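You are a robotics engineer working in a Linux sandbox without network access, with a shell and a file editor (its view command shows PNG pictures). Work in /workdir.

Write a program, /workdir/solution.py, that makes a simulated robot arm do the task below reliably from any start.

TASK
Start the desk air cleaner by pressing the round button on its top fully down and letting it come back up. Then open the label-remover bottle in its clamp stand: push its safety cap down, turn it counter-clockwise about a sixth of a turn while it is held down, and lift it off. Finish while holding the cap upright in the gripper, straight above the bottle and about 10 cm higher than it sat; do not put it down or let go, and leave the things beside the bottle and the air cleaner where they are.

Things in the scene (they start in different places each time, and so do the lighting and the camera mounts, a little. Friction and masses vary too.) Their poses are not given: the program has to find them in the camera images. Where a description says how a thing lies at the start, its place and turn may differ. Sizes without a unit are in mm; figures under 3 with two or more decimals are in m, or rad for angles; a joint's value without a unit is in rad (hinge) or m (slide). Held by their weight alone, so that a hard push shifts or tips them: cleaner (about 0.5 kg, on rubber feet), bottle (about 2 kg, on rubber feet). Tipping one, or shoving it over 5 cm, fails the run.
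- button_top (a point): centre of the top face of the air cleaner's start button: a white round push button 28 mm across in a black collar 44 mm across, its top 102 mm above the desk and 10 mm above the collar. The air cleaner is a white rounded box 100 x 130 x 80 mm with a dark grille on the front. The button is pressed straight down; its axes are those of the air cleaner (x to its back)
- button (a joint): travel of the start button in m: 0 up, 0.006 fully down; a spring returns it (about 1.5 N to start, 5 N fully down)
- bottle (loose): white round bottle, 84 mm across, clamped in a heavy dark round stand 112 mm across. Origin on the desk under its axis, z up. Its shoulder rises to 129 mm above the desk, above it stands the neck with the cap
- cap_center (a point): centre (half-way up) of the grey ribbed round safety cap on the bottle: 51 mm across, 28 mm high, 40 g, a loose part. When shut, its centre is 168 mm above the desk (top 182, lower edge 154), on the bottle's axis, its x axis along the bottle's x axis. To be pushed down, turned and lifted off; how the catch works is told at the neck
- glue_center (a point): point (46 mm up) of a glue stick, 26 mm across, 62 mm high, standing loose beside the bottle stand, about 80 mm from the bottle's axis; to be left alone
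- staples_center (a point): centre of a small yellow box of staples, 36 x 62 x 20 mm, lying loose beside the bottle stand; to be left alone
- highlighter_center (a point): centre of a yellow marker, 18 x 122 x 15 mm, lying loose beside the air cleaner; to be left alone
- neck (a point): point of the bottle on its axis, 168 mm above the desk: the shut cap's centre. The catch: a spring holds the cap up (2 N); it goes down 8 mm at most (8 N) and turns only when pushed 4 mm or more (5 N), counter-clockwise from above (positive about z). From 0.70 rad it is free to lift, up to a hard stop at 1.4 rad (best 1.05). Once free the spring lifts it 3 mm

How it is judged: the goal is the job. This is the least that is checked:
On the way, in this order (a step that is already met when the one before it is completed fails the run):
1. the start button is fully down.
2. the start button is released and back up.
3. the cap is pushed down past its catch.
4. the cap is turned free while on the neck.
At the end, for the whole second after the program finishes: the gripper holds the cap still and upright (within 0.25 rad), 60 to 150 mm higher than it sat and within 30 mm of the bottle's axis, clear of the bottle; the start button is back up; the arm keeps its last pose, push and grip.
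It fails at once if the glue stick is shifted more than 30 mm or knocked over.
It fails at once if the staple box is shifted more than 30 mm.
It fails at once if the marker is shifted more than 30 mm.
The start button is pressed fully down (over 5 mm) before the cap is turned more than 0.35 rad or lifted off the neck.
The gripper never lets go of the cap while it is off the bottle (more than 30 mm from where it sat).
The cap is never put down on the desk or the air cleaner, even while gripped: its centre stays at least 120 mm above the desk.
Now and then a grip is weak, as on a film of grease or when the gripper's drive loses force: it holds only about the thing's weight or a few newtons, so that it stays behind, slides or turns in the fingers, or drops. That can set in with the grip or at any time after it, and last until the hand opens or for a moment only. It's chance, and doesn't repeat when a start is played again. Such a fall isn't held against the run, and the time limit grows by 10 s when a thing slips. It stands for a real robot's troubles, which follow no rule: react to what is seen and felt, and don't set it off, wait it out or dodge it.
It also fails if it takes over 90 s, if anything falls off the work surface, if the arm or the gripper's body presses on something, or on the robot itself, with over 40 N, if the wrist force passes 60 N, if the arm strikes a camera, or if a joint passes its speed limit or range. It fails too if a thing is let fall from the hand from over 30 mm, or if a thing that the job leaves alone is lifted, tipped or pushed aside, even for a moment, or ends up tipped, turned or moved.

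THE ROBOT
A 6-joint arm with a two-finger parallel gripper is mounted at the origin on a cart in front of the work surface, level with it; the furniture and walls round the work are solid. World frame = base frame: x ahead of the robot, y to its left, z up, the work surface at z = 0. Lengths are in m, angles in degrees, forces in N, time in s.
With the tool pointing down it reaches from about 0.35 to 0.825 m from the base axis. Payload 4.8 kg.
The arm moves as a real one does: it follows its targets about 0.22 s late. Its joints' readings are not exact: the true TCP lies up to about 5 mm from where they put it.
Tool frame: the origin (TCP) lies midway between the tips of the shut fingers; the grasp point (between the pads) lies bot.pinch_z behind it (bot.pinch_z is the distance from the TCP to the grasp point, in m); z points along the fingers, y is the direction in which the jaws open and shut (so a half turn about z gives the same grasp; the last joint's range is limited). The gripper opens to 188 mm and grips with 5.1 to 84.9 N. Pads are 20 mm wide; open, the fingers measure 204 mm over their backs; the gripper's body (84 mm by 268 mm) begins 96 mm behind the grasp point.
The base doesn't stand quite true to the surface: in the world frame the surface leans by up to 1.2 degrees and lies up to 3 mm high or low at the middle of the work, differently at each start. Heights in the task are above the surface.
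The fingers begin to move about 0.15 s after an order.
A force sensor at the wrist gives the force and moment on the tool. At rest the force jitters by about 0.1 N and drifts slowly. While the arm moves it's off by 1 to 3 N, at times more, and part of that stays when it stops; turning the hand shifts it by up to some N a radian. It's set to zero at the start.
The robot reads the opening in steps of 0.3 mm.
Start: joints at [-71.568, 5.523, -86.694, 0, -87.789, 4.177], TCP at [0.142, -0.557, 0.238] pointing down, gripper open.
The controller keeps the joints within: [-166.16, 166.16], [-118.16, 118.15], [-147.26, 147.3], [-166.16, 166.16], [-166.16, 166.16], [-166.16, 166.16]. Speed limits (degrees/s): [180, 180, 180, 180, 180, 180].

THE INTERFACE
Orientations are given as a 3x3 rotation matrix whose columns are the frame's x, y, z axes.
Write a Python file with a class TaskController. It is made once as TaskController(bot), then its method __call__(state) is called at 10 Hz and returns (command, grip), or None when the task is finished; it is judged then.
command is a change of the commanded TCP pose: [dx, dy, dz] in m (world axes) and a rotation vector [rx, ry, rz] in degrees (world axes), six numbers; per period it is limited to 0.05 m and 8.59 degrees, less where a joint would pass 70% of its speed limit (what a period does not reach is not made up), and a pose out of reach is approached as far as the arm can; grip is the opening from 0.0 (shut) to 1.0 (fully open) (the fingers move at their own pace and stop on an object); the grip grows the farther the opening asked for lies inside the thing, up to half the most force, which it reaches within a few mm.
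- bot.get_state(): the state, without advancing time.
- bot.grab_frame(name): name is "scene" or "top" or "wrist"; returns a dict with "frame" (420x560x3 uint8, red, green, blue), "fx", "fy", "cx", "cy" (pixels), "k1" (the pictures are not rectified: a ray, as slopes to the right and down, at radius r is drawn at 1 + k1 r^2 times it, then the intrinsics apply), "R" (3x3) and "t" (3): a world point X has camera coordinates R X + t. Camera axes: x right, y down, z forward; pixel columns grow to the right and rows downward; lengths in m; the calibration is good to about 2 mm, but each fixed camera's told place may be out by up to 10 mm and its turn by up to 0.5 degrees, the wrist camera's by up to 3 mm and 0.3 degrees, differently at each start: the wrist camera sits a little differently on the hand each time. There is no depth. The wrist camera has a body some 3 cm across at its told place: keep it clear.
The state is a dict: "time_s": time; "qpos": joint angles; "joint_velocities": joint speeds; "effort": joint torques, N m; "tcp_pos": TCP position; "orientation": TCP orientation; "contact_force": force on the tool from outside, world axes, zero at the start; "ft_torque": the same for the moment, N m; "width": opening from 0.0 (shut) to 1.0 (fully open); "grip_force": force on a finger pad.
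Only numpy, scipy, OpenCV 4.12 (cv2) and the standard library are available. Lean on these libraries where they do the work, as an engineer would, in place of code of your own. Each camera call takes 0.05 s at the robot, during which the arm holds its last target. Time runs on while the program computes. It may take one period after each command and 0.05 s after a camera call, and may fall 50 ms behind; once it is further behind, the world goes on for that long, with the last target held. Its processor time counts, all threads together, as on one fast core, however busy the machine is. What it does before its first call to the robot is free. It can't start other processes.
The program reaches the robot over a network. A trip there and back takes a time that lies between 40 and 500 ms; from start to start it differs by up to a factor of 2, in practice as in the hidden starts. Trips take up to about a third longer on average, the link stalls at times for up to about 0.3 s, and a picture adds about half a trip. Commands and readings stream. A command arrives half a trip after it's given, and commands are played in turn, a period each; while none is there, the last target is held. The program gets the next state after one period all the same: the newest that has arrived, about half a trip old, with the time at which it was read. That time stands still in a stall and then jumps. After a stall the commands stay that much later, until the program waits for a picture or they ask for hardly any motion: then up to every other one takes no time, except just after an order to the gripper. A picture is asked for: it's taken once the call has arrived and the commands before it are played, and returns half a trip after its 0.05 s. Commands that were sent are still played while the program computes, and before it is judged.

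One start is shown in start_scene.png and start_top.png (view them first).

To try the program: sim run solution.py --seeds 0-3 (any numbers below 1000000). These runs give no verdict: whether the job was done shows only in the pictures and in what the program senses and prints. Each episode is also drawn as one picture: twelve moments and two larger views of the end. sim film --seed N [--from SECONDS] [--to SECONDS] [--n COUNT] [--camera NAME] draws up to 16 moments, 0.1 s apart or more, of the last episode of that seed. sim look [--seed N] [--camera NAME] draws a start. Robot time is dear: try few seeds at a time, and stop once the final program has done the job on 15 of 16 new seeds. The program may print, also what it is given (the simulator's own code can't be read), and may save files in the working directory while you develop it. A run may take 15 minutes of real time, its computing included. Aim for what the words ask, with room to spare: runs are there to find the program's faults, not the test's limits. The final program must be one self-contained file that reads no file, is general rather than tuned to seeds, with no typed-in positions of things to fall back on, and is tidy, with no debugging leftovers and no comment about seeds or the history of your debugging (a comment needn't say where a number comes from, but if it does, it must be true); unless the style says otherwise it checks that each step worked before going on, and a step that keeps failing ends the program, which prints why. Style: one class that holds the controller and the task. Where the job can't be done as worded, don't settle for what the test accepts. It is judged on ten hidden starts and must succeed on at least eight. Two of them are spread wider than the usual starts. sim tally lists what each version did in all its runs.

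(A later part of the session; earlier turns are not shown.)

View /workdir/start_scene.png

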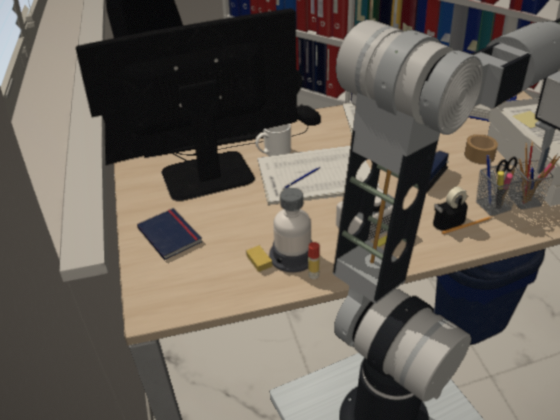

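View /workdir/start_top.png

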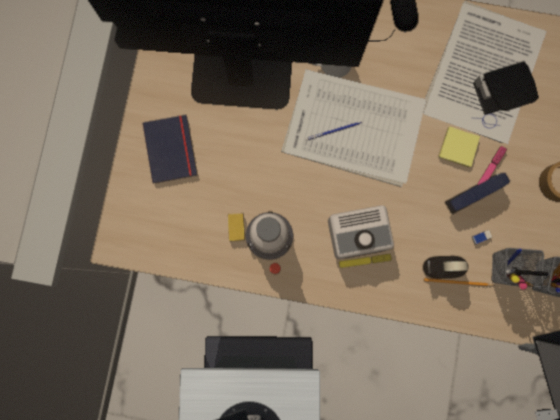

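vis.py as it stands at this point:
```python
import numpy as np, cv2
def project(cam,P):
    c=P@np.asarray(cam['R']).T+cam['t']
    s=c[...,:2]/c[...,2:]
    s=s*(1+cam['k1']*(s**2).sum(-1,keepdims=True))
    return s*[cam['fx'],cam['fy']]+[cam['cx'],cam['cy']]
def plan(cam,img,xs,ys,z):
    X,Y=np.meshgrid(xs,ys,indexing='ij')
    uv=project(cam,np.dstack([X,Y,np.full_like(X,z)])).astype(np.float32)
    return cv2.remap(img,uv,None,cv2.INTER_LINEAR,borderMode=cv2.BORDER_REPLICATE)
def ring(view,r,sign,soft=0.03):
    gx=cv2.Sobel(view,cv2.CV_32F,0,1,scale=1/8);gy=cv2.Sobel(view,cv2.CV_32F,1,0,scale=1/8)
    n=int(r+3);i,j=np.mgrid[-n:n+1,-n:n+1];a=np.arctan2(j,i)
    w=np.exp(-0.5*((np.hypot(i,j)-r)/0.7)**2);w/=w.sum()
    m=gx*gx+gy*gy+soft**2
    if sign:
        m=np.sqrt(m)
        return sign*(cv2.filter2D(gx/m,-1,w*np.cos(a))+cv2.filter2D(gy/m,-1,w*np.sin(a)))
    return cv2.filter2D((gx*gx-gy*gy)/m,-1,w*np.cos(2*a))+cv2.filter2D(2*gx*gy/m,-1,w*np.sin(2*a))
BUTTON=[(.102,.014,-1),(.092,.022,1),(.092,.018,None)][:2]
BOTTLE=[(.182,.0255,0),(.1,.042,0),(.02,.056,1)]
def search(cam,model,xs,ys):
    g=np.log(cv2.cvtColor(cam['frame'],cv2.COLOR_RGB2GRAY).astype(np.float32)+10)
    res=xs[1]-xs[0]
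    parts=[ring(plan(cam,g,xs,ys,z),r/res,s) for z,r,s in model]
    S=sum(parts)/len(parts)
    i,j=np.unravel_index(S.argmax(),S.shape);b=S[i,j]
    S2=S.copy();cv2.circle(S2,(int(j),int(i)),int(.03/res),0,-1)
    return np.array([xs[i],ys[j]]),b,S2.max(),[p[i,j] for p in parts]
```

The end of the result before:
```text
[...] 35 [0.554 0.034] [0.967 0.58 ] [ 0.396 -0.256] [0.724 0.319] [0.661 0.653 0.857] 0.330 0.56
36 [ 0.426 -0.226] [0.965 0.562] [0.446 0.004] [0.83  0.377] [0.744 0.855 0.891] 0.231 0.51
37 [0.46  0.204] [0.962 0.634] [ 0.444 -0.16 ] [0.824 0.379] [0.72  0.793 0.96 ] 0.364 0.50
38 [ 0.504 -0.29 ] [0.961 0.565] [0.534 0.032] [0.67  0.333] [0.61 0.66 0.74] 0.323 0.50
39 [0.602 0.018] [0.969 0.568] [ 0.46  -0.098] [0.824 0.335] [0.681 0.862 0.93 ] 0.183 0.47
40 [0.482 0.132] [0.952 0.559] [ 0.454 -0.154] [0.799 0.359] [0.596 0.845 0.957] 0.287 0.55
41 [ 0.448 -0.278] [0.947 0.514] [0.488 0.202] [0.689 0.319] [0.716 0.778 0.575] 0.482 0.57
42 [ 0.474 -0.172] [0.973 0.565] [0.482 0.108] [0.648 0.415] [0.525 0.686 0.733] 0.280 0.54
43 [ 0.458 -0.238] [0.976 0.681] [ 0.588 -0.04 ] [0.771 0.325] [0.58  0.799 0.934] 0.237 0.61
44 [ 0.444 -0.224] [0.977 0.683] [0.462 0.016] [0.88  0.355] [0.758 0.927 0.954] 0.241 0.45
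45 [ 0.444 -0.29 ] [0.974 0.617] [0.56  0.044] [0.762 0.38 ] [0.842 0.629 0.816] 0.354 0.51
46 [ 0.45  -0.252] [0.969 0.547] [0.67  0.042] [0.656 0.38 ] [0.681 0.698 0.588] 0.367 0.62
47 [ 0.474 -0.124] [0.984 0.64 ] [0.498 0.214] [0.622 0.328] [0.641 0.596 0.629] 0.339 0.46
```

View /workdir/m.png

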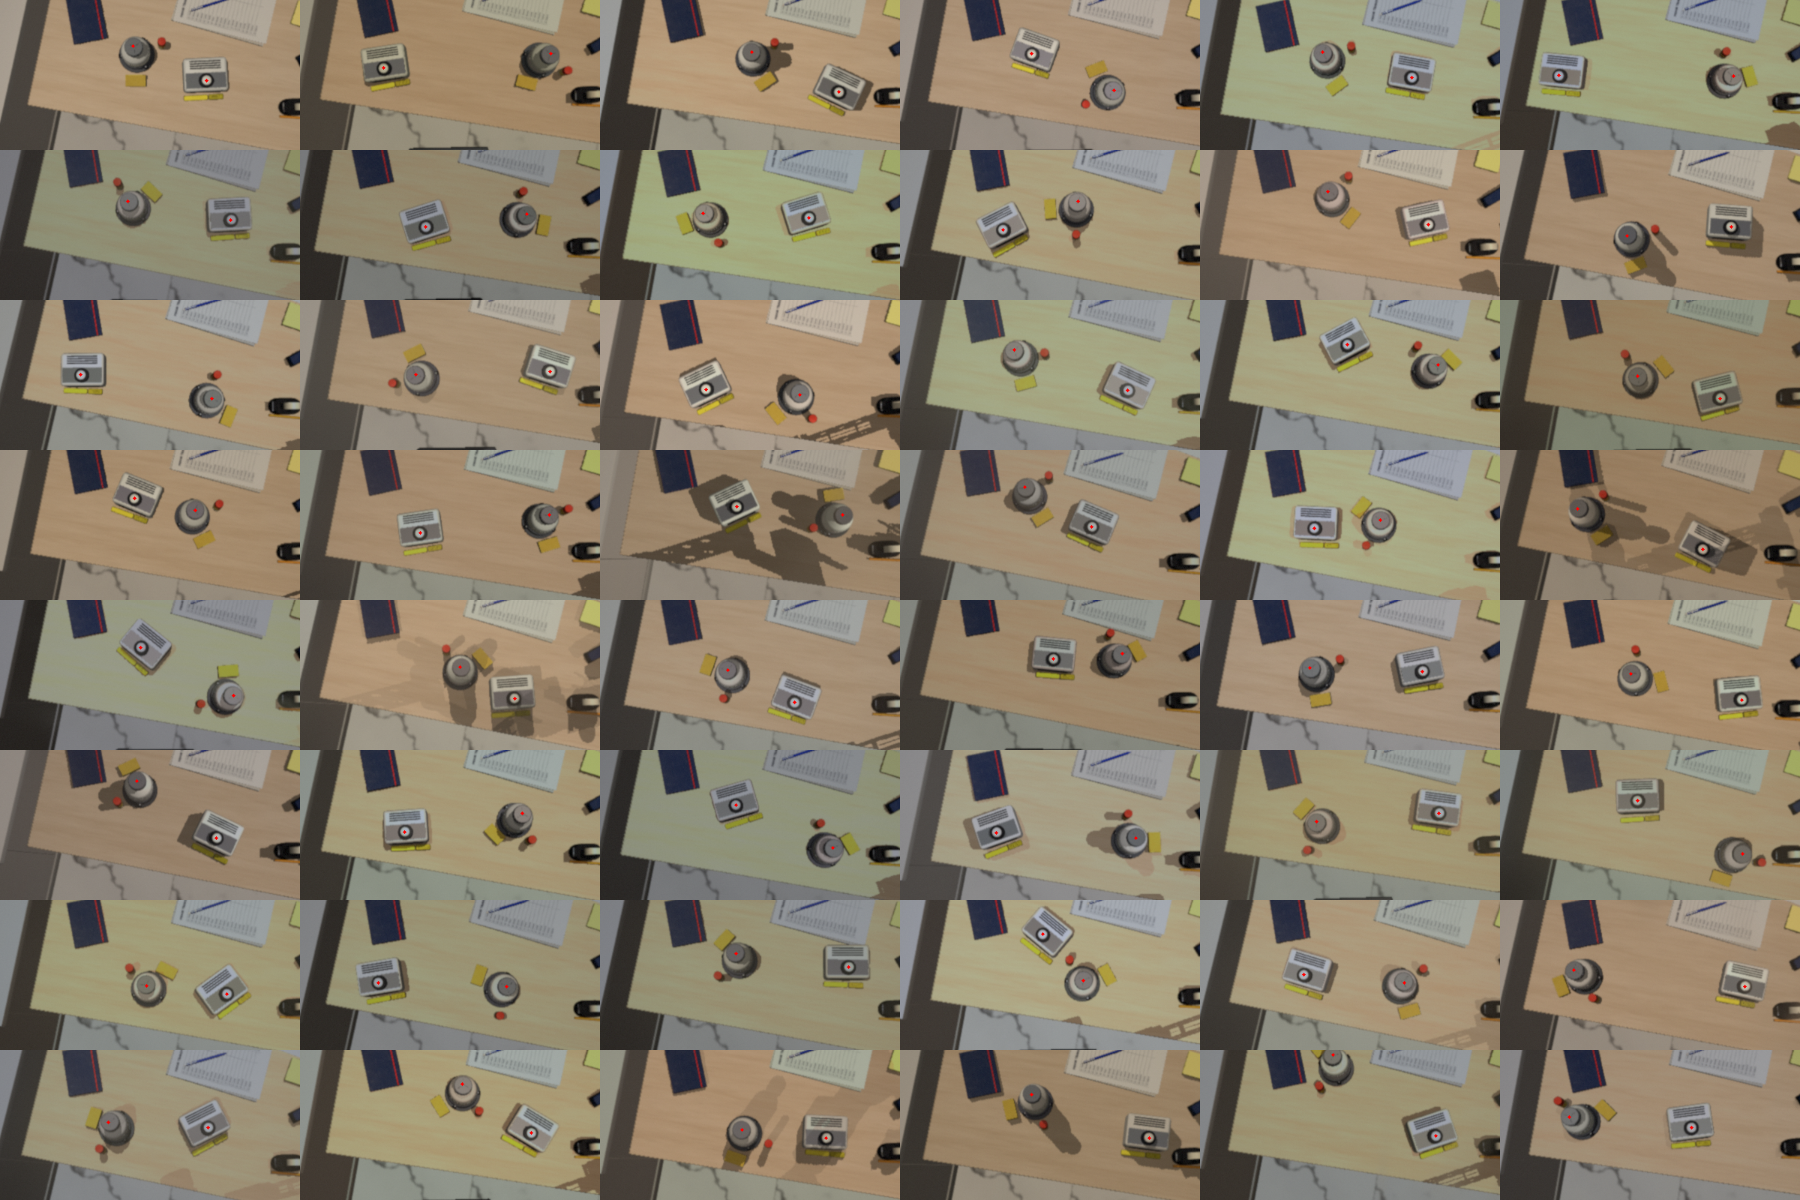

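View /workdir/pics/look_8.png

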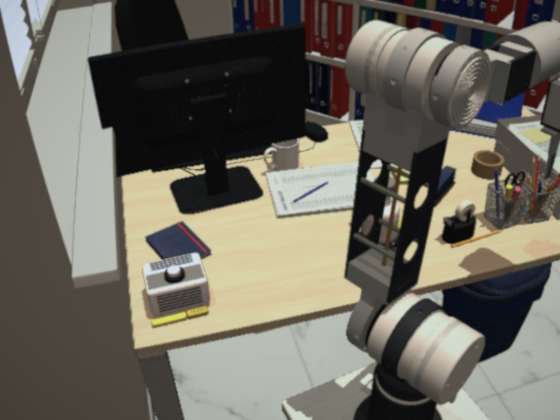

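```bash
cd /workdir; python3 -c "
import cv2,numpy as np,pickle,glob
d=pickle.load(open(sorted(glob.glob('d/p_*'))[0],'rb'))
g=lambda f:cv2.resize(((f[...,::-1]/255.)**.6*255).astype('u1'),None,fx=1.75,fy=1.75)
cv2.imwrite('m.png',np.hstack([g(d[n]['frame']) for n in('top','scene')]))"
```

View /workdir/m.png

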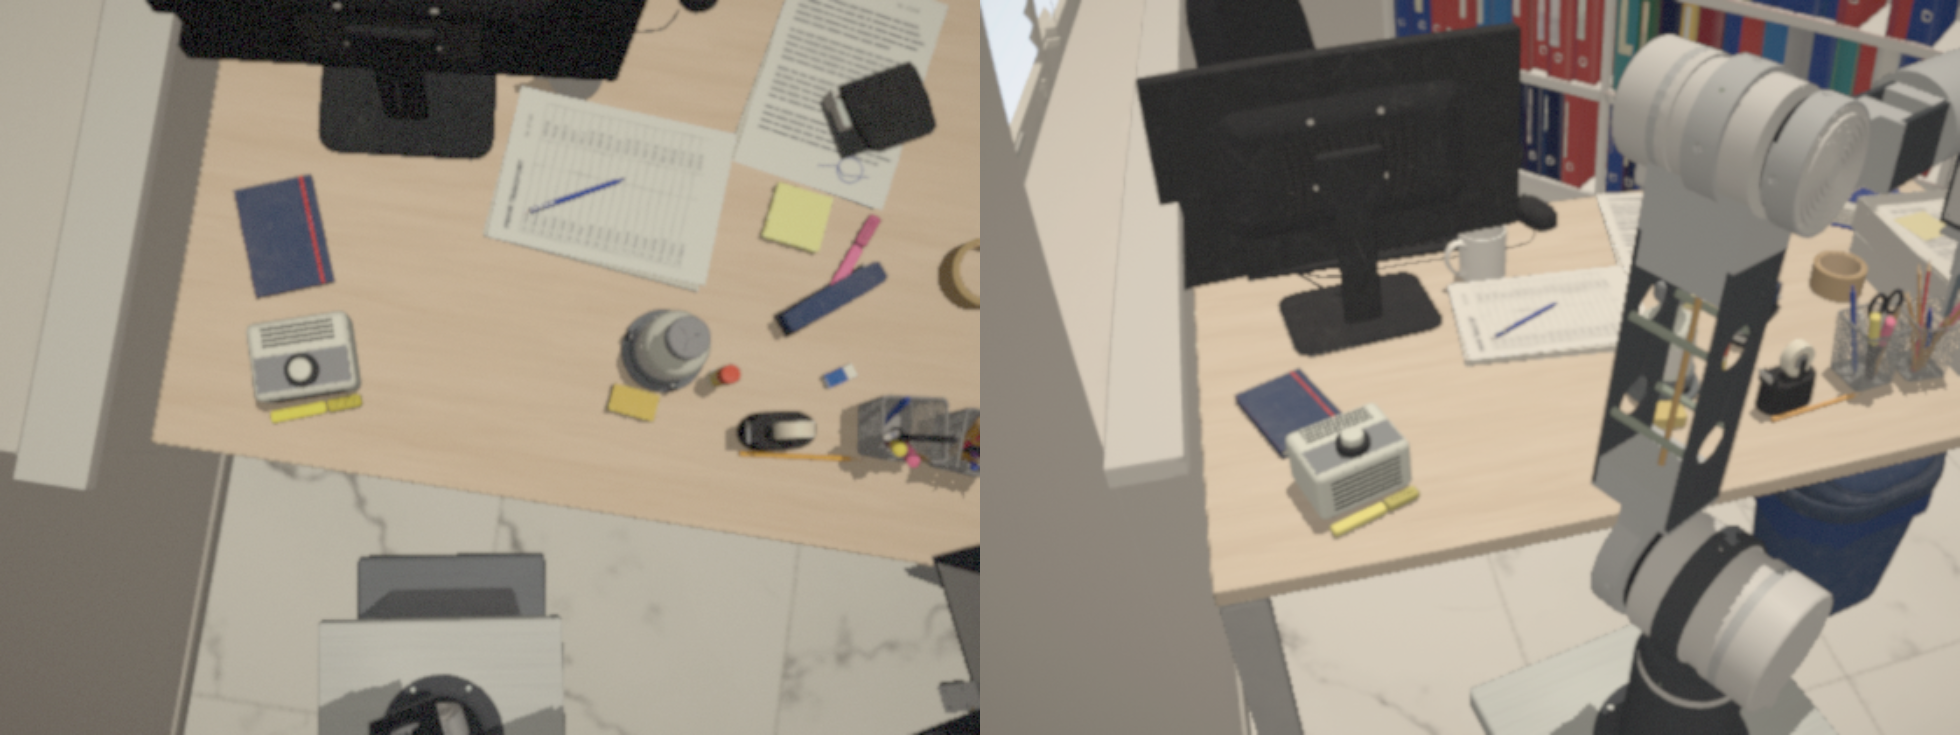

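```bash
cd /workdir; cat > t2.py <<'E'
from vis import *
import pickle,glob
from scipy.optimize import least_squares as L
np.set_printoptions(precision=3,suppress=True)
d=pickle.load(open(sorted(glob.glob('d/p_*'))[0],'rb'))
print(d['st']['tcp_pos'])
for n,a,b in[('sill',(88,489),(1186,457)),('sill2',(15,481),(1104,467)),('monL',(190,57),(1186,287)),('monR',(617,80),(1520,222)),('screw',(337,6),(1310,122)),('desk',(153,441),(1215,596)),('btn',(301,369),(1352,436)),('pen',(900,450),(1876,318))]:
    r=L(lambda p:np.r_[project(d['top'],p)-np.array(a)/1.75,project(d['scene'],p)-(np.array(b)-[980,0])/1.75],[.5,0,.1]);print(n,r.x,r.fun)
    if n=='sill':z=r.x[2]
print(L(lambda p:project(d['top'],np.r_[p,z])-np.array([178,20])/1.75,[.5,0]).x)
print(L(lambda p:project(d['scene'],np.r_[.82,p])-np.array([1140-980,80])/1.75,[.2,.4]).x)
E
python3 t2.py
```

```text
[ 0.141 -0.556  0.232]
sill [0.333 0.371 0.266] [ 2.012  0.672 -1.933 -0.319]
sill2 [0.344 0.446 0.272] [ 1.519  0.444 -1.47  -0.273]
monL [0.852 0.298 0.124] [ 2.203  0.673 -2.79  -0.554]
monR [ 0.818 -0.225  0.115] [ 0.849  0.433 -1.205 -0.068]
screw [0.825 0.092 0.347] [ 0.97   0.352 -1.373 -0.238]
desk [0.381 0.38  0.008] [ 1.778  0.638 -1.691 -0.227]
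btn [0.467 0.172 0.105] [ 0.873  0.367 -0.922 -0.104]
pen [ 0.356 -0.546  0.134] [-0.147 -0.115  0.227 -0.022]
[0.844 0.278]
[0.3   0.451]
```

```bash
cd /workdir; cat > logger.py <<'E'

import pickle as _p, time as _t
_Base=TaskController
class _Bot:
    def __init__(s,b,L): s.b=b; s.L=L; s.pinch_z=b.pinch_z
    def get_state(s): return s.b.get_state()
    def grab_frame(s,n):
        f=s.b.grab_frame(n); s.L['pics'].append((n,f,s.b.get_state(),len(s.L['log']))); return f
class TaskController(_Base):
    def __init__(s,bot):
        s._L={'pics':[],'log':[]}; s._n='d/r_%d.pkl'%_t.time_ns()
        _Base.__init__(s,_Bot(bot,s._L))
    def __call__(s,st):
        try: r=_Base.__call__(s,st)
        except BaseException:
            _p.dump(s._L,open(s._n,'wb')); raise
        s._L['log'].append((st,r,s.pos.copy(),s.yaw))
        if r is None: _p.dump(s._L,open(s._n,'wb')); print(s._n)
        return r
E
cat > ex.py <<'E'
from scipy.spatial.transform import Rotation as Rot
np.set_printoptions(precision=4,suppress=True)
class TaskController:
    def __init__(s,bot):
        s.bot=bot; s.st=bot.get_state(); s.pos=np.array(s.st['tcp_pos']); O=s.st['orientation']; s.yaw=np.degrees(np.arctan2(O[1][0],O[0][0])); s.grip=1.; s.g=s.run()
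    def __call__(s,st):
        s.st=st; c=next(s.g,None)
        return None if c is None else (c,s.grip)
    def move(s,p,yaw=None,v=.25,w=60):
        p0=s.pos.copy();y0=s.yaw;yaw=y0 if yaw is None else yaw;p=np.array(p)
        pol=lambda p:np.array([np.hypot(*p[:2]),np.arctan2(p[1],p[0]),p[2]])
        a,b=pol(p0),pol(p);d=np.linalg.norm(p-p0)
        n=int(np.ceil(15*max(d/v,abs(yaw-y0)/w,np.sqrt(d/1.5),.01)))
        for k in range(1,n+1):
            u=k/n;u=u*u*(3-2*u);c=a+(b-a)*u;q=np.array([c[0]*np.cos(c[1]),c[0]*np.sin(c[1]),c[2]]);y=y0+(yaw-y0)*u
            cmd=np.r_[q-s.pos,0,0,y-s.yaw];s.pos=q;s.yaw=y;yield cmd
    def wait(s,n):
        for _ in range(n): yield np.zeros(6)
    def look(s,tag):
        yield from s.wait(6);f=s.bot.grab_frame('wrist');yield from s.wait(1)
        print(tag,s.st['time_s'],s.pos,s.st['tcp_pos']-s.pos,np.array(s.st['orientation'])[:,2],s.st['contact_force'],s.st['width']);return f
    def run(s):
        top=s.bot.grab_frame('top');xs=np.arange(.25,.75,.003);ys=np.arange(-.45,.4,.003)
        b=search(top,BUTTON,xs,ys)[0];c=search(top,BOTTLE,xs,ys)[0];print(b,c)
        s.grip=0
        yield from s.move([*b,.26],-100,v=.35)
        yield from s.move([b[0],b[1]+.03,.16])
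        f=yield from s.look('b')
        r=search(f,BUTTON,b[0]+np.arange(-.06,.06,.001),b[1]+np.arange(-.06,.06,.001));print(r);b=r[0]
        yield from s.move([*b,.115])
        yield from s.look('b2');F0=s.st['contact_force'][2]
        for k in range(16):
            yield from s.move(s.pos-[0,0,.0015]);yield from s.wait(8)
            F=s.st['contact_force'][2]-F0;print(s.pos[2],s.st['tcp_pos'][2],F)
            if F>10:break
        yield from s.look('b3')
        s.grip=0
        yield from s.move([*b,.24])
        s.grip=.55
        yield from s.move([*c,.24],-130)
        yield from s.move([*c,.21],-130)
        for y in(-130,-85,-40,-130):
            yield from s.move(s.pos,y);yield from s.look('c')
E
cat vis.py ex.py logger.py > dev.py; sim run dev.py --seeds 0
```

```text
seed 0: ran (36.13 s, 0.17 s of it while the program computed)
  peaks (forces smoothed over 0.04 s; joint_speed as a share of its limit): {'wrist_N': 9.3, 'joint_speed': 0.32}
  printed:
    [ 0.466 -0.168] [0.553 0.042]
    b 4.8083 [ 0.466 -0.138  0.16 ] [-0.0015 -0.0018  0.0063] [ 0.0002 -0.0002 -1.    ] [ 0.6414 -0.3404 -1.5513] 0.0031887755102040813
    (array([ 0.465, -0.164]), np.float32(0.9811691), np.float32(0.29280728), [np.float32(0.98742104), np.float32(0.9749172)])
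    b2 6.6 [ 0.465 -0.164  0.115] [-0.0017 -0.0022  0.0062] [ 0.     -0.0002 -1.    ] [ 0.8531 -0.0492 -1.5233] 0.0031887755102040813
    0.1135 0.11974339082120551 -0.08395450589295916
    0.112 0.1183230115858823 0.25800083975672083
    0.1105 0.11671228792314879 0.03661114095115381
    0.109 0.1152248337471556 0.12238138197323623
    0.1075 0.11376339182590009 -0.011042155581570068
    0.106 0.11220383414820084 -0.06422968213674007
    0.1045 0.11072702541244024 -0.012174565394081238
    0.103 0.10919626628600226 0.08669274947615091
    0.10149999999999999 0.10774149893651 -0.022730794050149106
    0.09999999999999999 0.10652908041139919 1.6071130215472662
    0.09849999999999999 0.10482585960019057 2.624313947699515
    0.09699999999999999 0.1033570564550752 3.2729923518618005
    0.09549999999999999 0.10184898871344035 4.263842998703925
    0.09399999999999999 0.10075704506395829 7.068861958417135
    0.09249999999999999 0.10064530660035735 10.682130783059737
    b3 21.4583 [ 0.465  -0.164   0.0925] [-0.0015 -0.0018  0.0081] [ 0.0003 -0.0001 -1.    ] [ 0.7067 -0.2904  9.1571] 0.0031887755102040813
    c 25.5667 [0.553 0.042 0.21 ] [-0.0015 -0.0015  0.0062] [ 0.0001  0.0001 -1.    ] [ 1.5849 -1.0715 -1.7801] 0.550063775510204
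    c 28.1167 [0.553 0.042 0.21 ] [-0.0016 -0.0016  0.0061] [-0.      0.0001 -1.    ] [ 0.1079  0.2164 -1.3393] 0.550063775510204
    c 30.6667 [0.553 0.042 0.21 ] [-0.0015 -0.0016  0.0061] [-0.      0.0001 -1.    ] [-1.1479  0.0391 -1.3134] 0.550063775510204
    c 34.3583 [0.553 0.042 0.21 ] [-0.0015 -0.0019  0.0061] [-0.      0.0001 -1.    ] [ 1.6342 -0.81   -1.3942] 0.550063775510204
    d/r_1799216072542046627.pkl
seed 0 drawn, picture: /workdir/pics/film_3_0.png
1 run
```

```bash
cd /workdir; cat > show.py <<'E'
import cv2,numpy as np,pickle,glob,sys
f=sorted(glob.glob('d/r_*'))[int(sys.argv[1])]
L=pickle.load(open(f,'rb'))
I=[p[1]['frame'][...,::-1] for p in L['pics']]
if len(sys.argv)>2:I=I[int(sys.argv[2]):]
while len(I)%4:I.append(I[0]*0)
cv2.imwrite('m.png',np.vstack([np.hstack(I[i:i+4]) for i in range(0,len(I),4)]))
E
python3 show.py -1
```

View /workdir/m.png

View /workdir/pics/film_3_0.png

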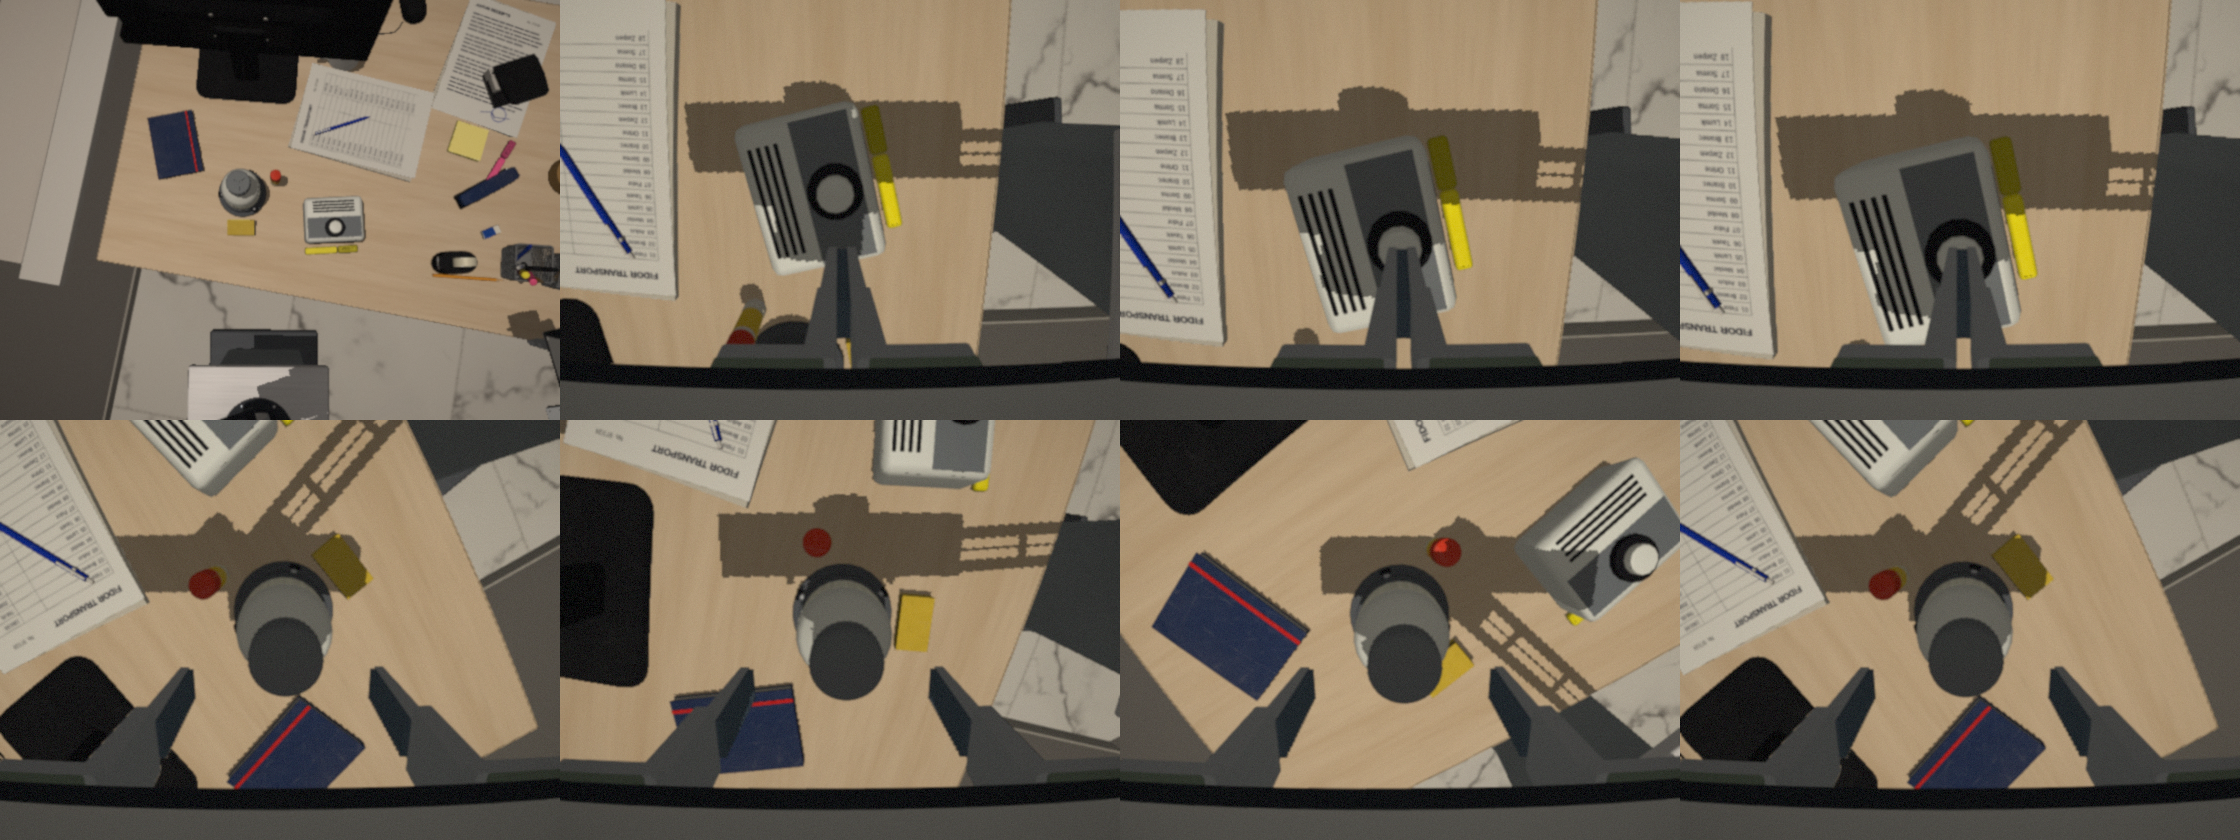

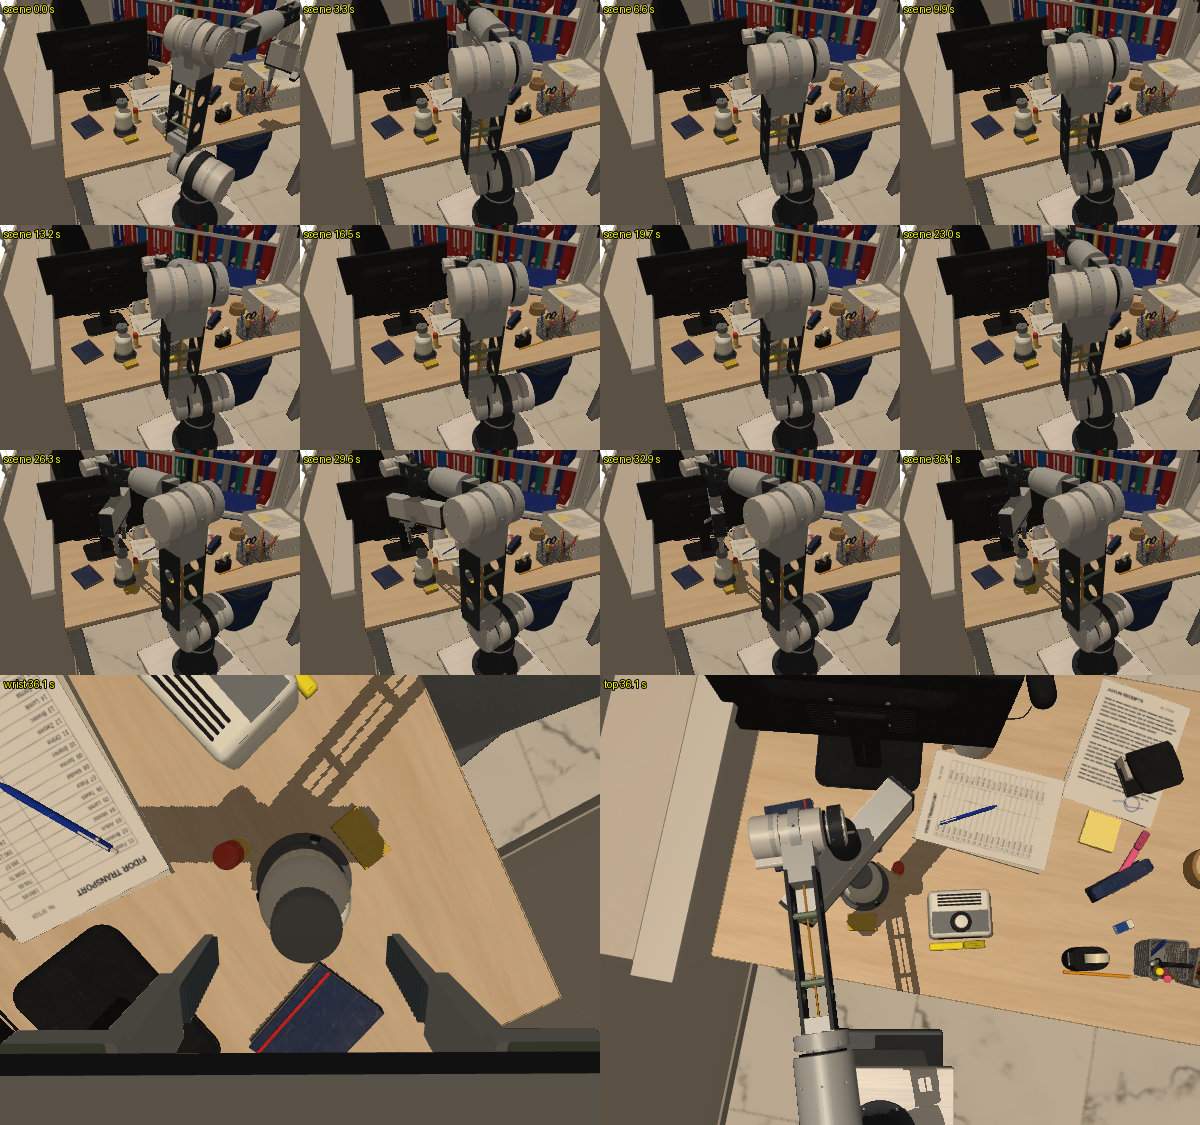

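```bash
cd /workdir; python3 -c "
import cv2,numpy as np,pickle,glob
L=pickle.load(open(sorted(glob.glob('d/r_*'))[-1],'rb'))
g=lambda f:cv2.resize(((f[140:300,205:365,::-1]/170.).clip(0,1)**.7*255).astype('u1'),None,fx=4,fy=4,interpolation=cv2.INTER_CUBIC)
cv2.imwrite('m.png',np.hstack([g(p[1]['frame']) for p in L['pics'][4:7]]))
np.set_printoptions(precision=4,suppress=True,linewidth=200)
for st,r,p,y in L['log'][:70]:print('%.2f'%st['time_s'],p,st['tcp_pos'],st['contact_force'].round(1),'%.3f'%st['width'],st['grip_force'])
"
```

View /workdir/m.png

```text
0.00 [ 0.1462 -0.5543  0.2325] [ 0.1431 -0.5556  0.2323] [0. 0. 0.] 1.000 0.0
0.66 [ 0.1552 -0.5504  0.2329] [ 0.1431 -0.5554  0.2319] [-0.2  0.1 -1.4] 1.000 0.0
0.74 [ 0.1691 -0.544   0.2337] [ 0.1431 -0.5554  0.232 ] [-0.1  0.1 -1.4] 1.000 0.0
0.84 [ 0.1874 -0.535   0.2347] [ 0.1431 -0.5554  0.2319] [ 0.   0.1 -1.8] 1.000 0.0
0.94 [ 0.209  -0.5232  0.2359] [ 0.1431 -0.5554  0.2318] [-0.1 -0.1 -1.9] 1.000 0.0
1.07 [ 0.233  -0.5086  0.2374] [ 0.1431 -0.5554  0.2318] [ 0.1  0.3 -1.8] 1.000 0.0
1.19 [ 0.2587 -0.491   0.2389] [ 0.1433 -0.5553  0.2319] [-0.2 -0.1 -1.8] 0.973 0.0
1.29 [ 0.2849 -0.4706  0.2406] [ 0.1445 -0.5544  0.2331] [-3.9 -1.2 -1.8] 0.861 0.0
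1.36 [ 0.311  -0.4476  0.2424] [ 0.151  -0.5524  0.2352] [-0.3  1.  -2.4] 0.776 0.0
1.46 [ 0.3362 -0.4224  0.2443] [ 0.1644 -0.5481  0.2388] [-0.3 -0.4 -1.8] 0.649 0.0
1.61 [ 0.3598 -0.3953  0.2461] [ 0.191  -0.5356  0.2413] [-0.6  0.8 -1. ] 0.456 0.0
1.70 [ 0.3813 -0.367   0.248 ] [ 0.2107 -0.5247  0.2425] [-0.5 -0.3 -1.8] 0.338 0.0
1.80 [ 0.4004 -0.338   0.2499] [ 0.2345 -0.5101  0.244 ] [-0.9  0.1 -1.9] 0.209 0.0
1.84 [ 0.4167 -0.3092  0.2517] [ 0.2449 -0.5031  0.2446] [ 0.1 -0.4 -1.8] 0.156 0.0
1.94 [ 0.4304 -0.2812  0.2534] [ 0.2706 -0.4845  0.2463] [ 1.3 -0.5 -2. ] 0.035 0.0
2.02 [ 0.4414 -0.2548  0.2549] [ 0.2901 -0.4687  0.2476] [ 0.3 -0.6 -1.4] 0.008 0.0
2.12 [ 0.4499 -0.2308  0.2564] [ 0.3158 -0.4455  0.2495] [-0.3 -0.6 -0.7] 0.003 0.0
2.31 [ 0.4563 -0.2097  0.2576] [ 0.3618 -0.3952  0.2531] [ 0.4  0.7 -0.5] 0.003 0.0
2.39 [ 0.4608 -0.1923  0.2586] [ 0.3797 -0.3716  0.2547] [ 0.2 -1.  -2.2] 0.003 0.0
2.50 [ 0.4638 -0.1792  0.2594] [ 0.4012 -0.3394  0.2567] [ 0.1 -0.4 -1.9] 0.003 0.0
2.60 [ 0.4655 -0.1709  0.2598] [ 0.4188 -0.3089  0.2585] [ 2.1  1.5 -1.9] 0.003 0.0
2.66 [ 0.466 -0.168  0.26 ] [ 0.4264 -0.2933  0.2596] [ 0.7 -0.4 -1.6] 0.003 0.0
2.76 [ 0.4661 -0.1663  0.2545] [ 0.4383 -0.2662  0.2612] [ 1.8  1.3 -2.6] 0.003 0.0
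2.83 [ 0.4662 -0.162   0.2402] [ 0.4455 -0.2473  0.2624] [ 1.3  1.1 -1.6] 0.003 0.0
2.93 [ 0.4662 -0.1561  0.2206] [ 0.4531 -0.2246  0.2637] [ 1.1  0.7 -1.5] 0.003 0.0
3.08 [ 0.4662 -0.1497  0.1994] [ 0.4608 -0.1967  0.2654] [ 1.5  1.4 -1.1] 0.003 0.0
3.15 [ 0.4662 -0.1439  0.1798] [ 0.463  -0.1873  0.2659] [ 1.1  0.3 -1.9] 0.003 0.0
3.23 [ 0.466  -0.1396  0.1655] [ 0.4648 -0.1784  0.2665] [ 1.3  0.1 -1.8] 0.003 0.0
3.41 [ 0.466 -0.138  0.16 ] [ 0.4643 -0.1692  0.2632] [ 0.  -0.2 -0.5] 0.003 0.0
3.48 [ 0.466 -0.138  0.16 ] [ 0.4642 -0.1673  0.2581] [ 0.8 -0.2 -0.8] 0.003 0.0
3.53 [ 0.466 -0.138  0.16 ] [ 0.4645 -0.1652  0.2514] [ 1.4 -0.2 -1.5] 0.003 0.0
3.63 [ 0.466 -0.138  0.16 ] [ 0.4646 -0.1605  0.2357] [ 0.1 -0.5 -2.3] 0.003 0.0
3.73 [ 0.466 -0.138  0.16 ] [ 0.4646 -0.1554  0.2188] [-0.1 -0.4 -1.3] 0.003 0.0
3.88 [ 0.466 -0.138  0.16 ] [ 0.4642 -0.1471  0.1917] [ 1.4  0.4 -1.9] 0.003 0.0
4.01 [ 0.466 -0.138  0.16 ] [ 0.4642 -0.1423  0.1762] [ 0.8  0.7 -2.5] 0.003 0.0
4.11 [ 0.466 -0.138  0.16 ] [ 0.4644 -0.1407  0.1711] [ 1.  -0.  -1.8] 0.003 0.0
4.81 [ 0.4659 -0.142   0.153 ] [ 0.4645 -0.1398  0.1663] [ 0.6 -0.3 -1.6] 0.003 0.0
4.90 [ 0.4657 -0.151   0.1375] [ 0.4645 -0.1398  0.1662] [ 0.8 -0.1 -1.6] 0.003 0.0
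5.03 [ 0.4653 -0.1599  0.122 ] [ 0.4645 -0.1398  0.1662] [ 0.7 -0.2 -1.6] 0.003 0.0
5.13 [ 0.465 -0.164  0.115] [ 0.4645 -0.1398  0.1662] [ 0.6 -0.3 -1.5] 0.003 0.0
5.16 [ 0.465 -0.164  0.115] [ 0.4644 -0.1398  0.1662] [ 0.6 -0.2 -1.6] 0.003 0.0
5.26 [ 0.465 -0.164  0.115] [ 0.4644 -0.1398  0.1662] [ 0.7 -0.2 -1.5] 0.003 0.0
5.43 [ 0.465 -0.164  0.115] [ 0.4647 -0.1399  0.1656] [ 0.7 -0.2 -1. ] 0.003 0.0
5.47 [ 0.465 -0.164  0.115] [ 0.4649 -0.1399  0.1647] [ 0.4 -0.  -0.8] 0.003 0.0
5.57 [ 0.465 -0.164  0.115] [ 0.4653 -0.1429  0.1583] [ 0.5 -0.1 -0.2] 0.003 0.0
5.70 [ 0.465 -0.164  0.115] [ 0.4646 -0.1521  0.1423] [ 0.8 -0.5 -1.4] 0.003 0.0
5.81 [ 0.465 -0.164  0.115] [ 0.4637 -0.1593  0.1305] [ 1.2 -0.4 -2.2] 0.003 0.0
6.60 [ 0.465  -0.164   0.1135] [ 0.4633 -0.1662  0.1212] [ 0.9 -0.  -1.5] 0.003 0.0
6.76 [ 0.465  -0.164   0.1135] [ 0.4633 -0.1662  0.1212] [ 0.8  0.  -1.4] 0.003 0.0
6.79 [ 0.465  -0.164   0.1135] [ 0.4633 -0.1662  0.1212] [ 0.9  0.1 -1.6] 0.003 0.0
6.86 [ 0.465  -0.164   0.1135] [ 0.4633 -0.1662  0.1212] [ 0.6  0.  -1.6] 0.003 0.0
7.06 [ 0.465  -0.164   0.1135] [ 0.4633 -0.1662  0.1212] [ 0.9  0.1 -1.6] 0.003 0.0
7.18 [ 0.465  -0.164   0.1135] [ 0.4633 -0.1662  0.1212] [ 0.6  0.1 -1.5] 0.003 0.0
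7.28 [ 0.465  -0.164   0.1135] [ 0.4633 -0.1662  0.1208] [ 1.1  0.1 -1.5] 0.003 0.0
7.30 [ 0.465  -0.164   0.1135] [ 0.4633 -0.1662  0.1207] [ 0.9 -0.  -1.7] 0.003 0.0
7.40 [ 0.465  -0.164   0.1135] [ 0.4633 -0.1662  0.1201] [ 0.8 -0.1 -1.4] 0.003 0.0
7.58 [ 0.465 -0.164  0.112] [ 0.4633 -0.1662  0.1197] [ 0.9 -0.  -1.6] 0.003 0.0
7.67 [ 0.465 -0.164  0.112] [ 0.4634 -0.166   0.1197] [ 0.8 -0.1 -1.6] 0.003 0.0
7.78 [ 0.465 -0.164  0.112] [ 0.4635 -0.1658  0.1197] [ 0.9 -0.  -1.6] 0.003 0.0
7.83 [ 0.465 -0.164  0.112] [ 0.4635 -0.1657  0.1197] [ 0.9 -0.  -1.7] 0.003 0.0
7.92 [ 0.465 -0.164  0.112] [ 0.4635 -0.1657  0.1197] [ 0.9 -0.  -1.5] 0.003 0.0
8.05 [ 0.465 -0.164  0.112] [ 0.4635 -0.1657  0.1197] [ 1.   0.1 -1.7] 0.003 0.0
8.17 [ 0.465 -0.164  0.112] [ 0.4634 -0.1657  0.1196] [ 0.8 -0.1 -1.4] 0.003 0.0
8.27 [ 0.465 -0.164  0.112] [ 0.4635 -0.1657  0.119 ] [ 0.9  0.  -1.6] 0.003 0.0
8.38 [ 0.465 -0.164  0.112] [ 0.4634 -0.1657  0.1185] [ 0.7 -0.1 -1.4] 0.003 0.0
8.45 [ 0.465  -0.164   0.1105] [ 0.4635 -0.1657  0.1183] [ 0.8 -0.1 -1.3] 0.003 0.0
8.52 [ 0.465  -0.164   0.1105] [ 0.4635 -0.1657  0.1183] [ 0.7 -0.2 -1.6] 0.003 0.0
8.66 [ 0.465  -0.164   0.1105] [ 0.4635 -0.1657  0.1182] [ 0.7 -0.2 -1.6] 0.003 0.0
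8.76 [ 0.465  -0.164   0.1105] [ 0.4635 -0.1657  0.1182] [ 0.8 -0.  -1.4] 0.003 0.0
8.84 [ 0.465  -0.164   0.1105] [ 0.4635 -0.1657  0.1182] [ 0.8 -0.2 -1.4] 0.003 0.0
```

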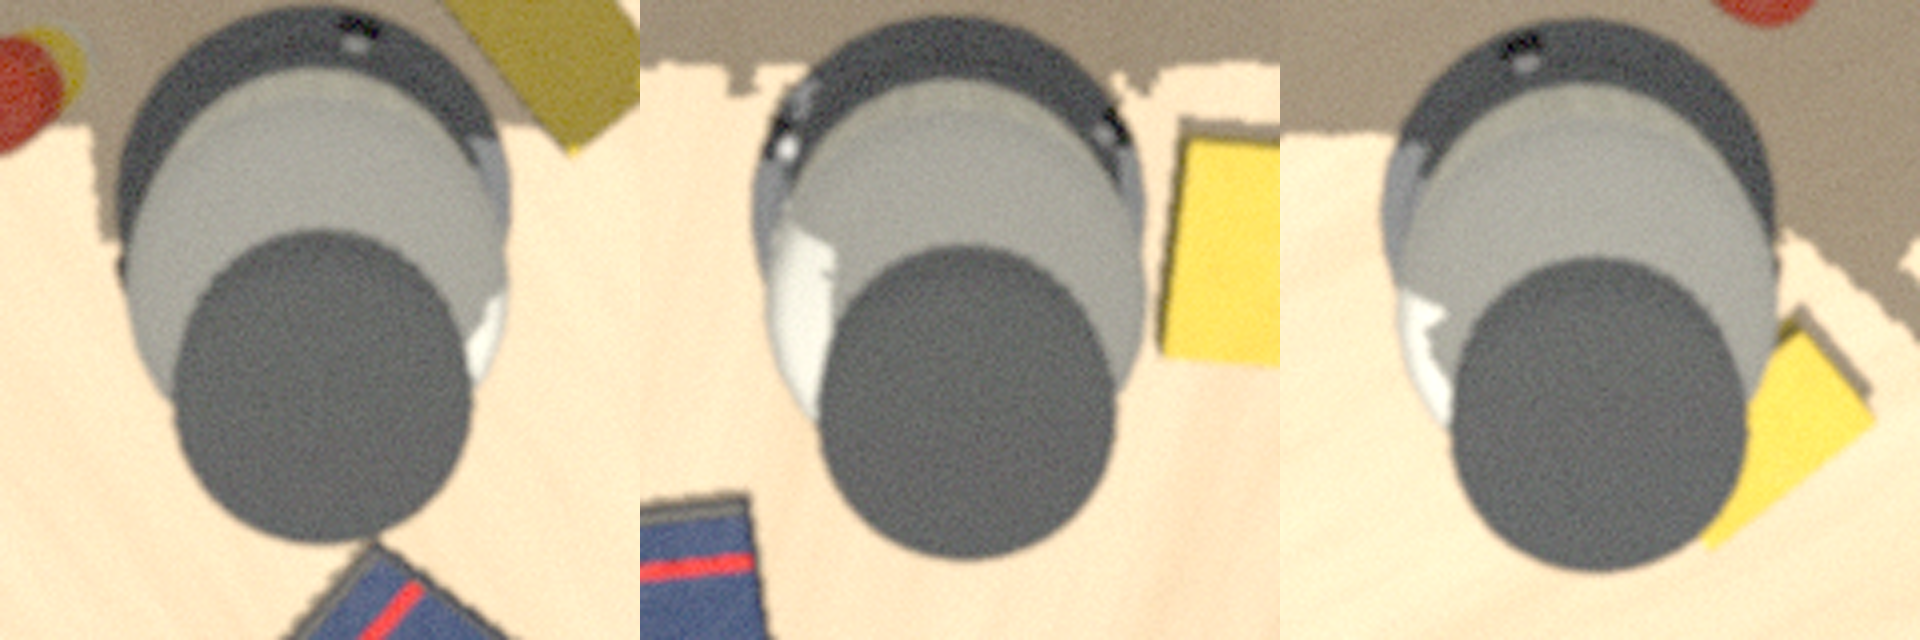

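```bash
cd /workdir; cat > t3.py <<'E'
from vis import *
import pickle,glob
np.set_printoptions(precision=3,suppress=True)
cam=pickle.load(open(sorted(glob.glob('d/p_*'))[0],'rb'))['top']
ref=cv2.cvtColor(cam['frame'],cv2.COLOR_RGB2GRAY);S=cv2.SIFT_create(contrastThreshold=.01);k0,d0=S.detectAndCompute(ref,None)
xs=np.arange(.2,.8,.003);ys=np.arange(-.55,.55,.003);O=[]
for s in range(48):
    im=cv2.imread(f'tops/{s}.png');k,d=S.detectAndCompute(cv2.cvtColor(im,cv2.COLOR_BGR2GRAY),None)
    m=[a for a,b in cv2.BFMatcher().knnMatch(d,d0,k=2) if a.distance<.75*b.distance]
    H,_=cv2.estimateAffinePartial2D(np.float32([k[a.queryIdx].pt for a in m]),np.float32([k0[a.trainIdx].pt for a in m]))
    cam['frame']=cv2.warpAffine(im,H,(560,420))[...,::-1].copy()
    a=search(cam,BUTTON,xs,ys)[0];b=search(cam,BOTTLE,xs,ys)[0];O.append(np.r_[a,np.hypot(*a),b,np.hypot(*b),s])
O=np.array(O);print(O.min(0),O.max(0));print(O[np.argsort(-O[:,1])[:4]],O[np.argsort(-O[:,3])[:4]],O[np.argsort(-O[:,4])[:4]])
E
python3 t3.py
cat > t4.py <<'E'
from vis import *
import pickle,glob,time
from scipy.optimize import least_squares
from scipy.ndimage import map_coordinates
np.set_printoptions(precision=4,suppress=True)
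L=pickle.load(open(sorted(glob.glob('d/r_*'))[-1],'rb'))
def fit(cam,top,R=.0255,H=.028):
    img=cv2.GaussianBlur(np.log(cam['frame'].astype(np.float32)+10),(0,0),.8)
    eye=-np.asarray(cam['R']).T@cam['t']
    a=np.linspace(0,2*np.pi,90,endpoint=False);n=np.c_[np.cos(a),np.sin(a),0*a]
    for reach in(5,2.5,2):
        near=n@(eye-top)>R
        off=R*n-np.outer(near,[0,0,H])
        uv=project(cam,top+off);t=project(cam,top+off+1e-4*np.cross(n,[0,0,1]))-uv
        N=np.c_[t[:,1],-t[:,0]];N/=np.linalg.norm(N,axis=1)[:,None]
        s=np.arange(-reach,reach+.01,.1)
        P=(uv[:,None]+s[None,:,None]*N[:,None]).astype(np.float32)
        lin=cv2.GaussianBlur(cam['frame'].astype(np.float32),(0,0),.8)
        g=np.linalg.norm(cv2.remap(lin,P+N[:,None].astype('f4'),None,cv2.INTER_CUBIC)-cv2.remap(lin,P-N[:,None].astype('f4'),None,cv2.INTER_CUBIC),axis=2)
        k=g.argmax(1);ok=(k>0)&(k<len(s)-1)&(g.max(1)>8)
        E=uv+s[k][:,None]*N
        r=least_squares(lambda p:((project(cam,p+off)-E)*N).sum(1)[ok],top,loss='cauchy',f_scale=.4,x_scale=1e-3);top=r.x
    return top,(abs(r.fun)<.7).sum()/90,r.fun.std()
for n,cam,st,i in L['pics'][4:]:
    t=time.time()
    g=np.arange(-.04,.04,.001)
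    r=search(cam,[(.182,.0255,0),(.154,.0255,0)],.553+g,.042+g)
    print(r,fit(cam,np.r_[r[0],.182]),time.time()-t)
cam=L['pics'][1][1]
print(fit(cam,np.r_[.465,-.164,.102],.014,0),fit(cam,np.r_[.465,-.164,.092],.022,0.0),fit(cam,np.r_[.465,-.164,.092],.022,0.012))
E
python3 t4.py
```

```text
[ 0.38  -0.298  0.415  0.383 -0.292  0.436  0.   ] [ 0.572  0.266  0.574  0.644  0.224  0.646 47.   ]
[[ 0.47   0.266  0.54   0.452 -0.238  0.511  5.   ]
 [ 0.449  0.206  0.494  0.44  -0.16   0.468 37.   ]
 [ 0.464  0.188  0.501  0.398 -0.187  0.44  12.   ]
 [ 0.47   0.176  0.502  0.494 -0.292  0.574  1.   ]] [[ 0.419 -0.238  0.482  0.644  0.05   0.646 46.   ]
 [ 0.476 -0.139  0.496  0.578  0.053  0.58  21.   ]
 [ 0.419 -0.193  0.461  0.569  0.035  0.57  30.   ]
 [ 0.428 -0.241  0.491  0.557 -0.043  0.559 43.   ]] [[ 0.449 -0.106  0.461  0.485  0.224  0.534 47.   ]
 [ 0.452 -0.283  0.533  0.488  0.2    0.527 41.   ]
 [ 0.392 -0.181  0.432  0.491  0.167  0.519 23.   ]
 [ 0.485 -0.184  0.519  0.497  0.116  0.51   8.   ]]
(array([0.551, 0.044]), np.float32(0.563682), np.float32(0.10078594), [np.float32(0.67703986), np.float32(0.45032415)]) (array([0.5511, 0.0448, 0.1814]), np.float64(0.9), np.float64(0.39434673408739457)) 0.1692795753479004
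(array([0.547, 0.045]), np.float32(0.588433), np.float32(0.15534256), [np.float32(0.72346747), np.float32(0.45339853)]) (array([0.5472, 0.0458, 0.1818]), np.float64(0.9), np.float64(0.4225533751901813)) 0.048902034759521484
(array([0.544, 0.044]), np.float32(0.56704414), np.float32(0.13227247), [np.float32(0.69126844), np.float32(0.4428198)]) (array([0.5438, 0.0438, 0.182 ]), np.float64(0.9444444444444444), np.float64(0.38886118629551264)) 0.05458521842956543
(array([0.551, 0.044]), np.float32(0.5657805), np.float32(0.0942168), [np.float32(0.6829681), np.float32(0.4485929)]) (array([0.5509, 0.0446, 0.182 ]), np.float64(0.9111111111111111), np.float64(0.3923370002786945)) 0.048143625259399414
(array([ 0.4645, -0.1659,  0.1095]), np.float64(0.9666666666666667), np.float64(0.3888288271618448)) (array([ 0.4651, -0.1645,  0.0938]), np.float64(0.8444444444444444), np.float64(0.4954135068046022)) (array([ 0.4655, -0.1626,  0.0883]), np.float64(0.8777777777777778), np.float64(0.5224655386120988))
```

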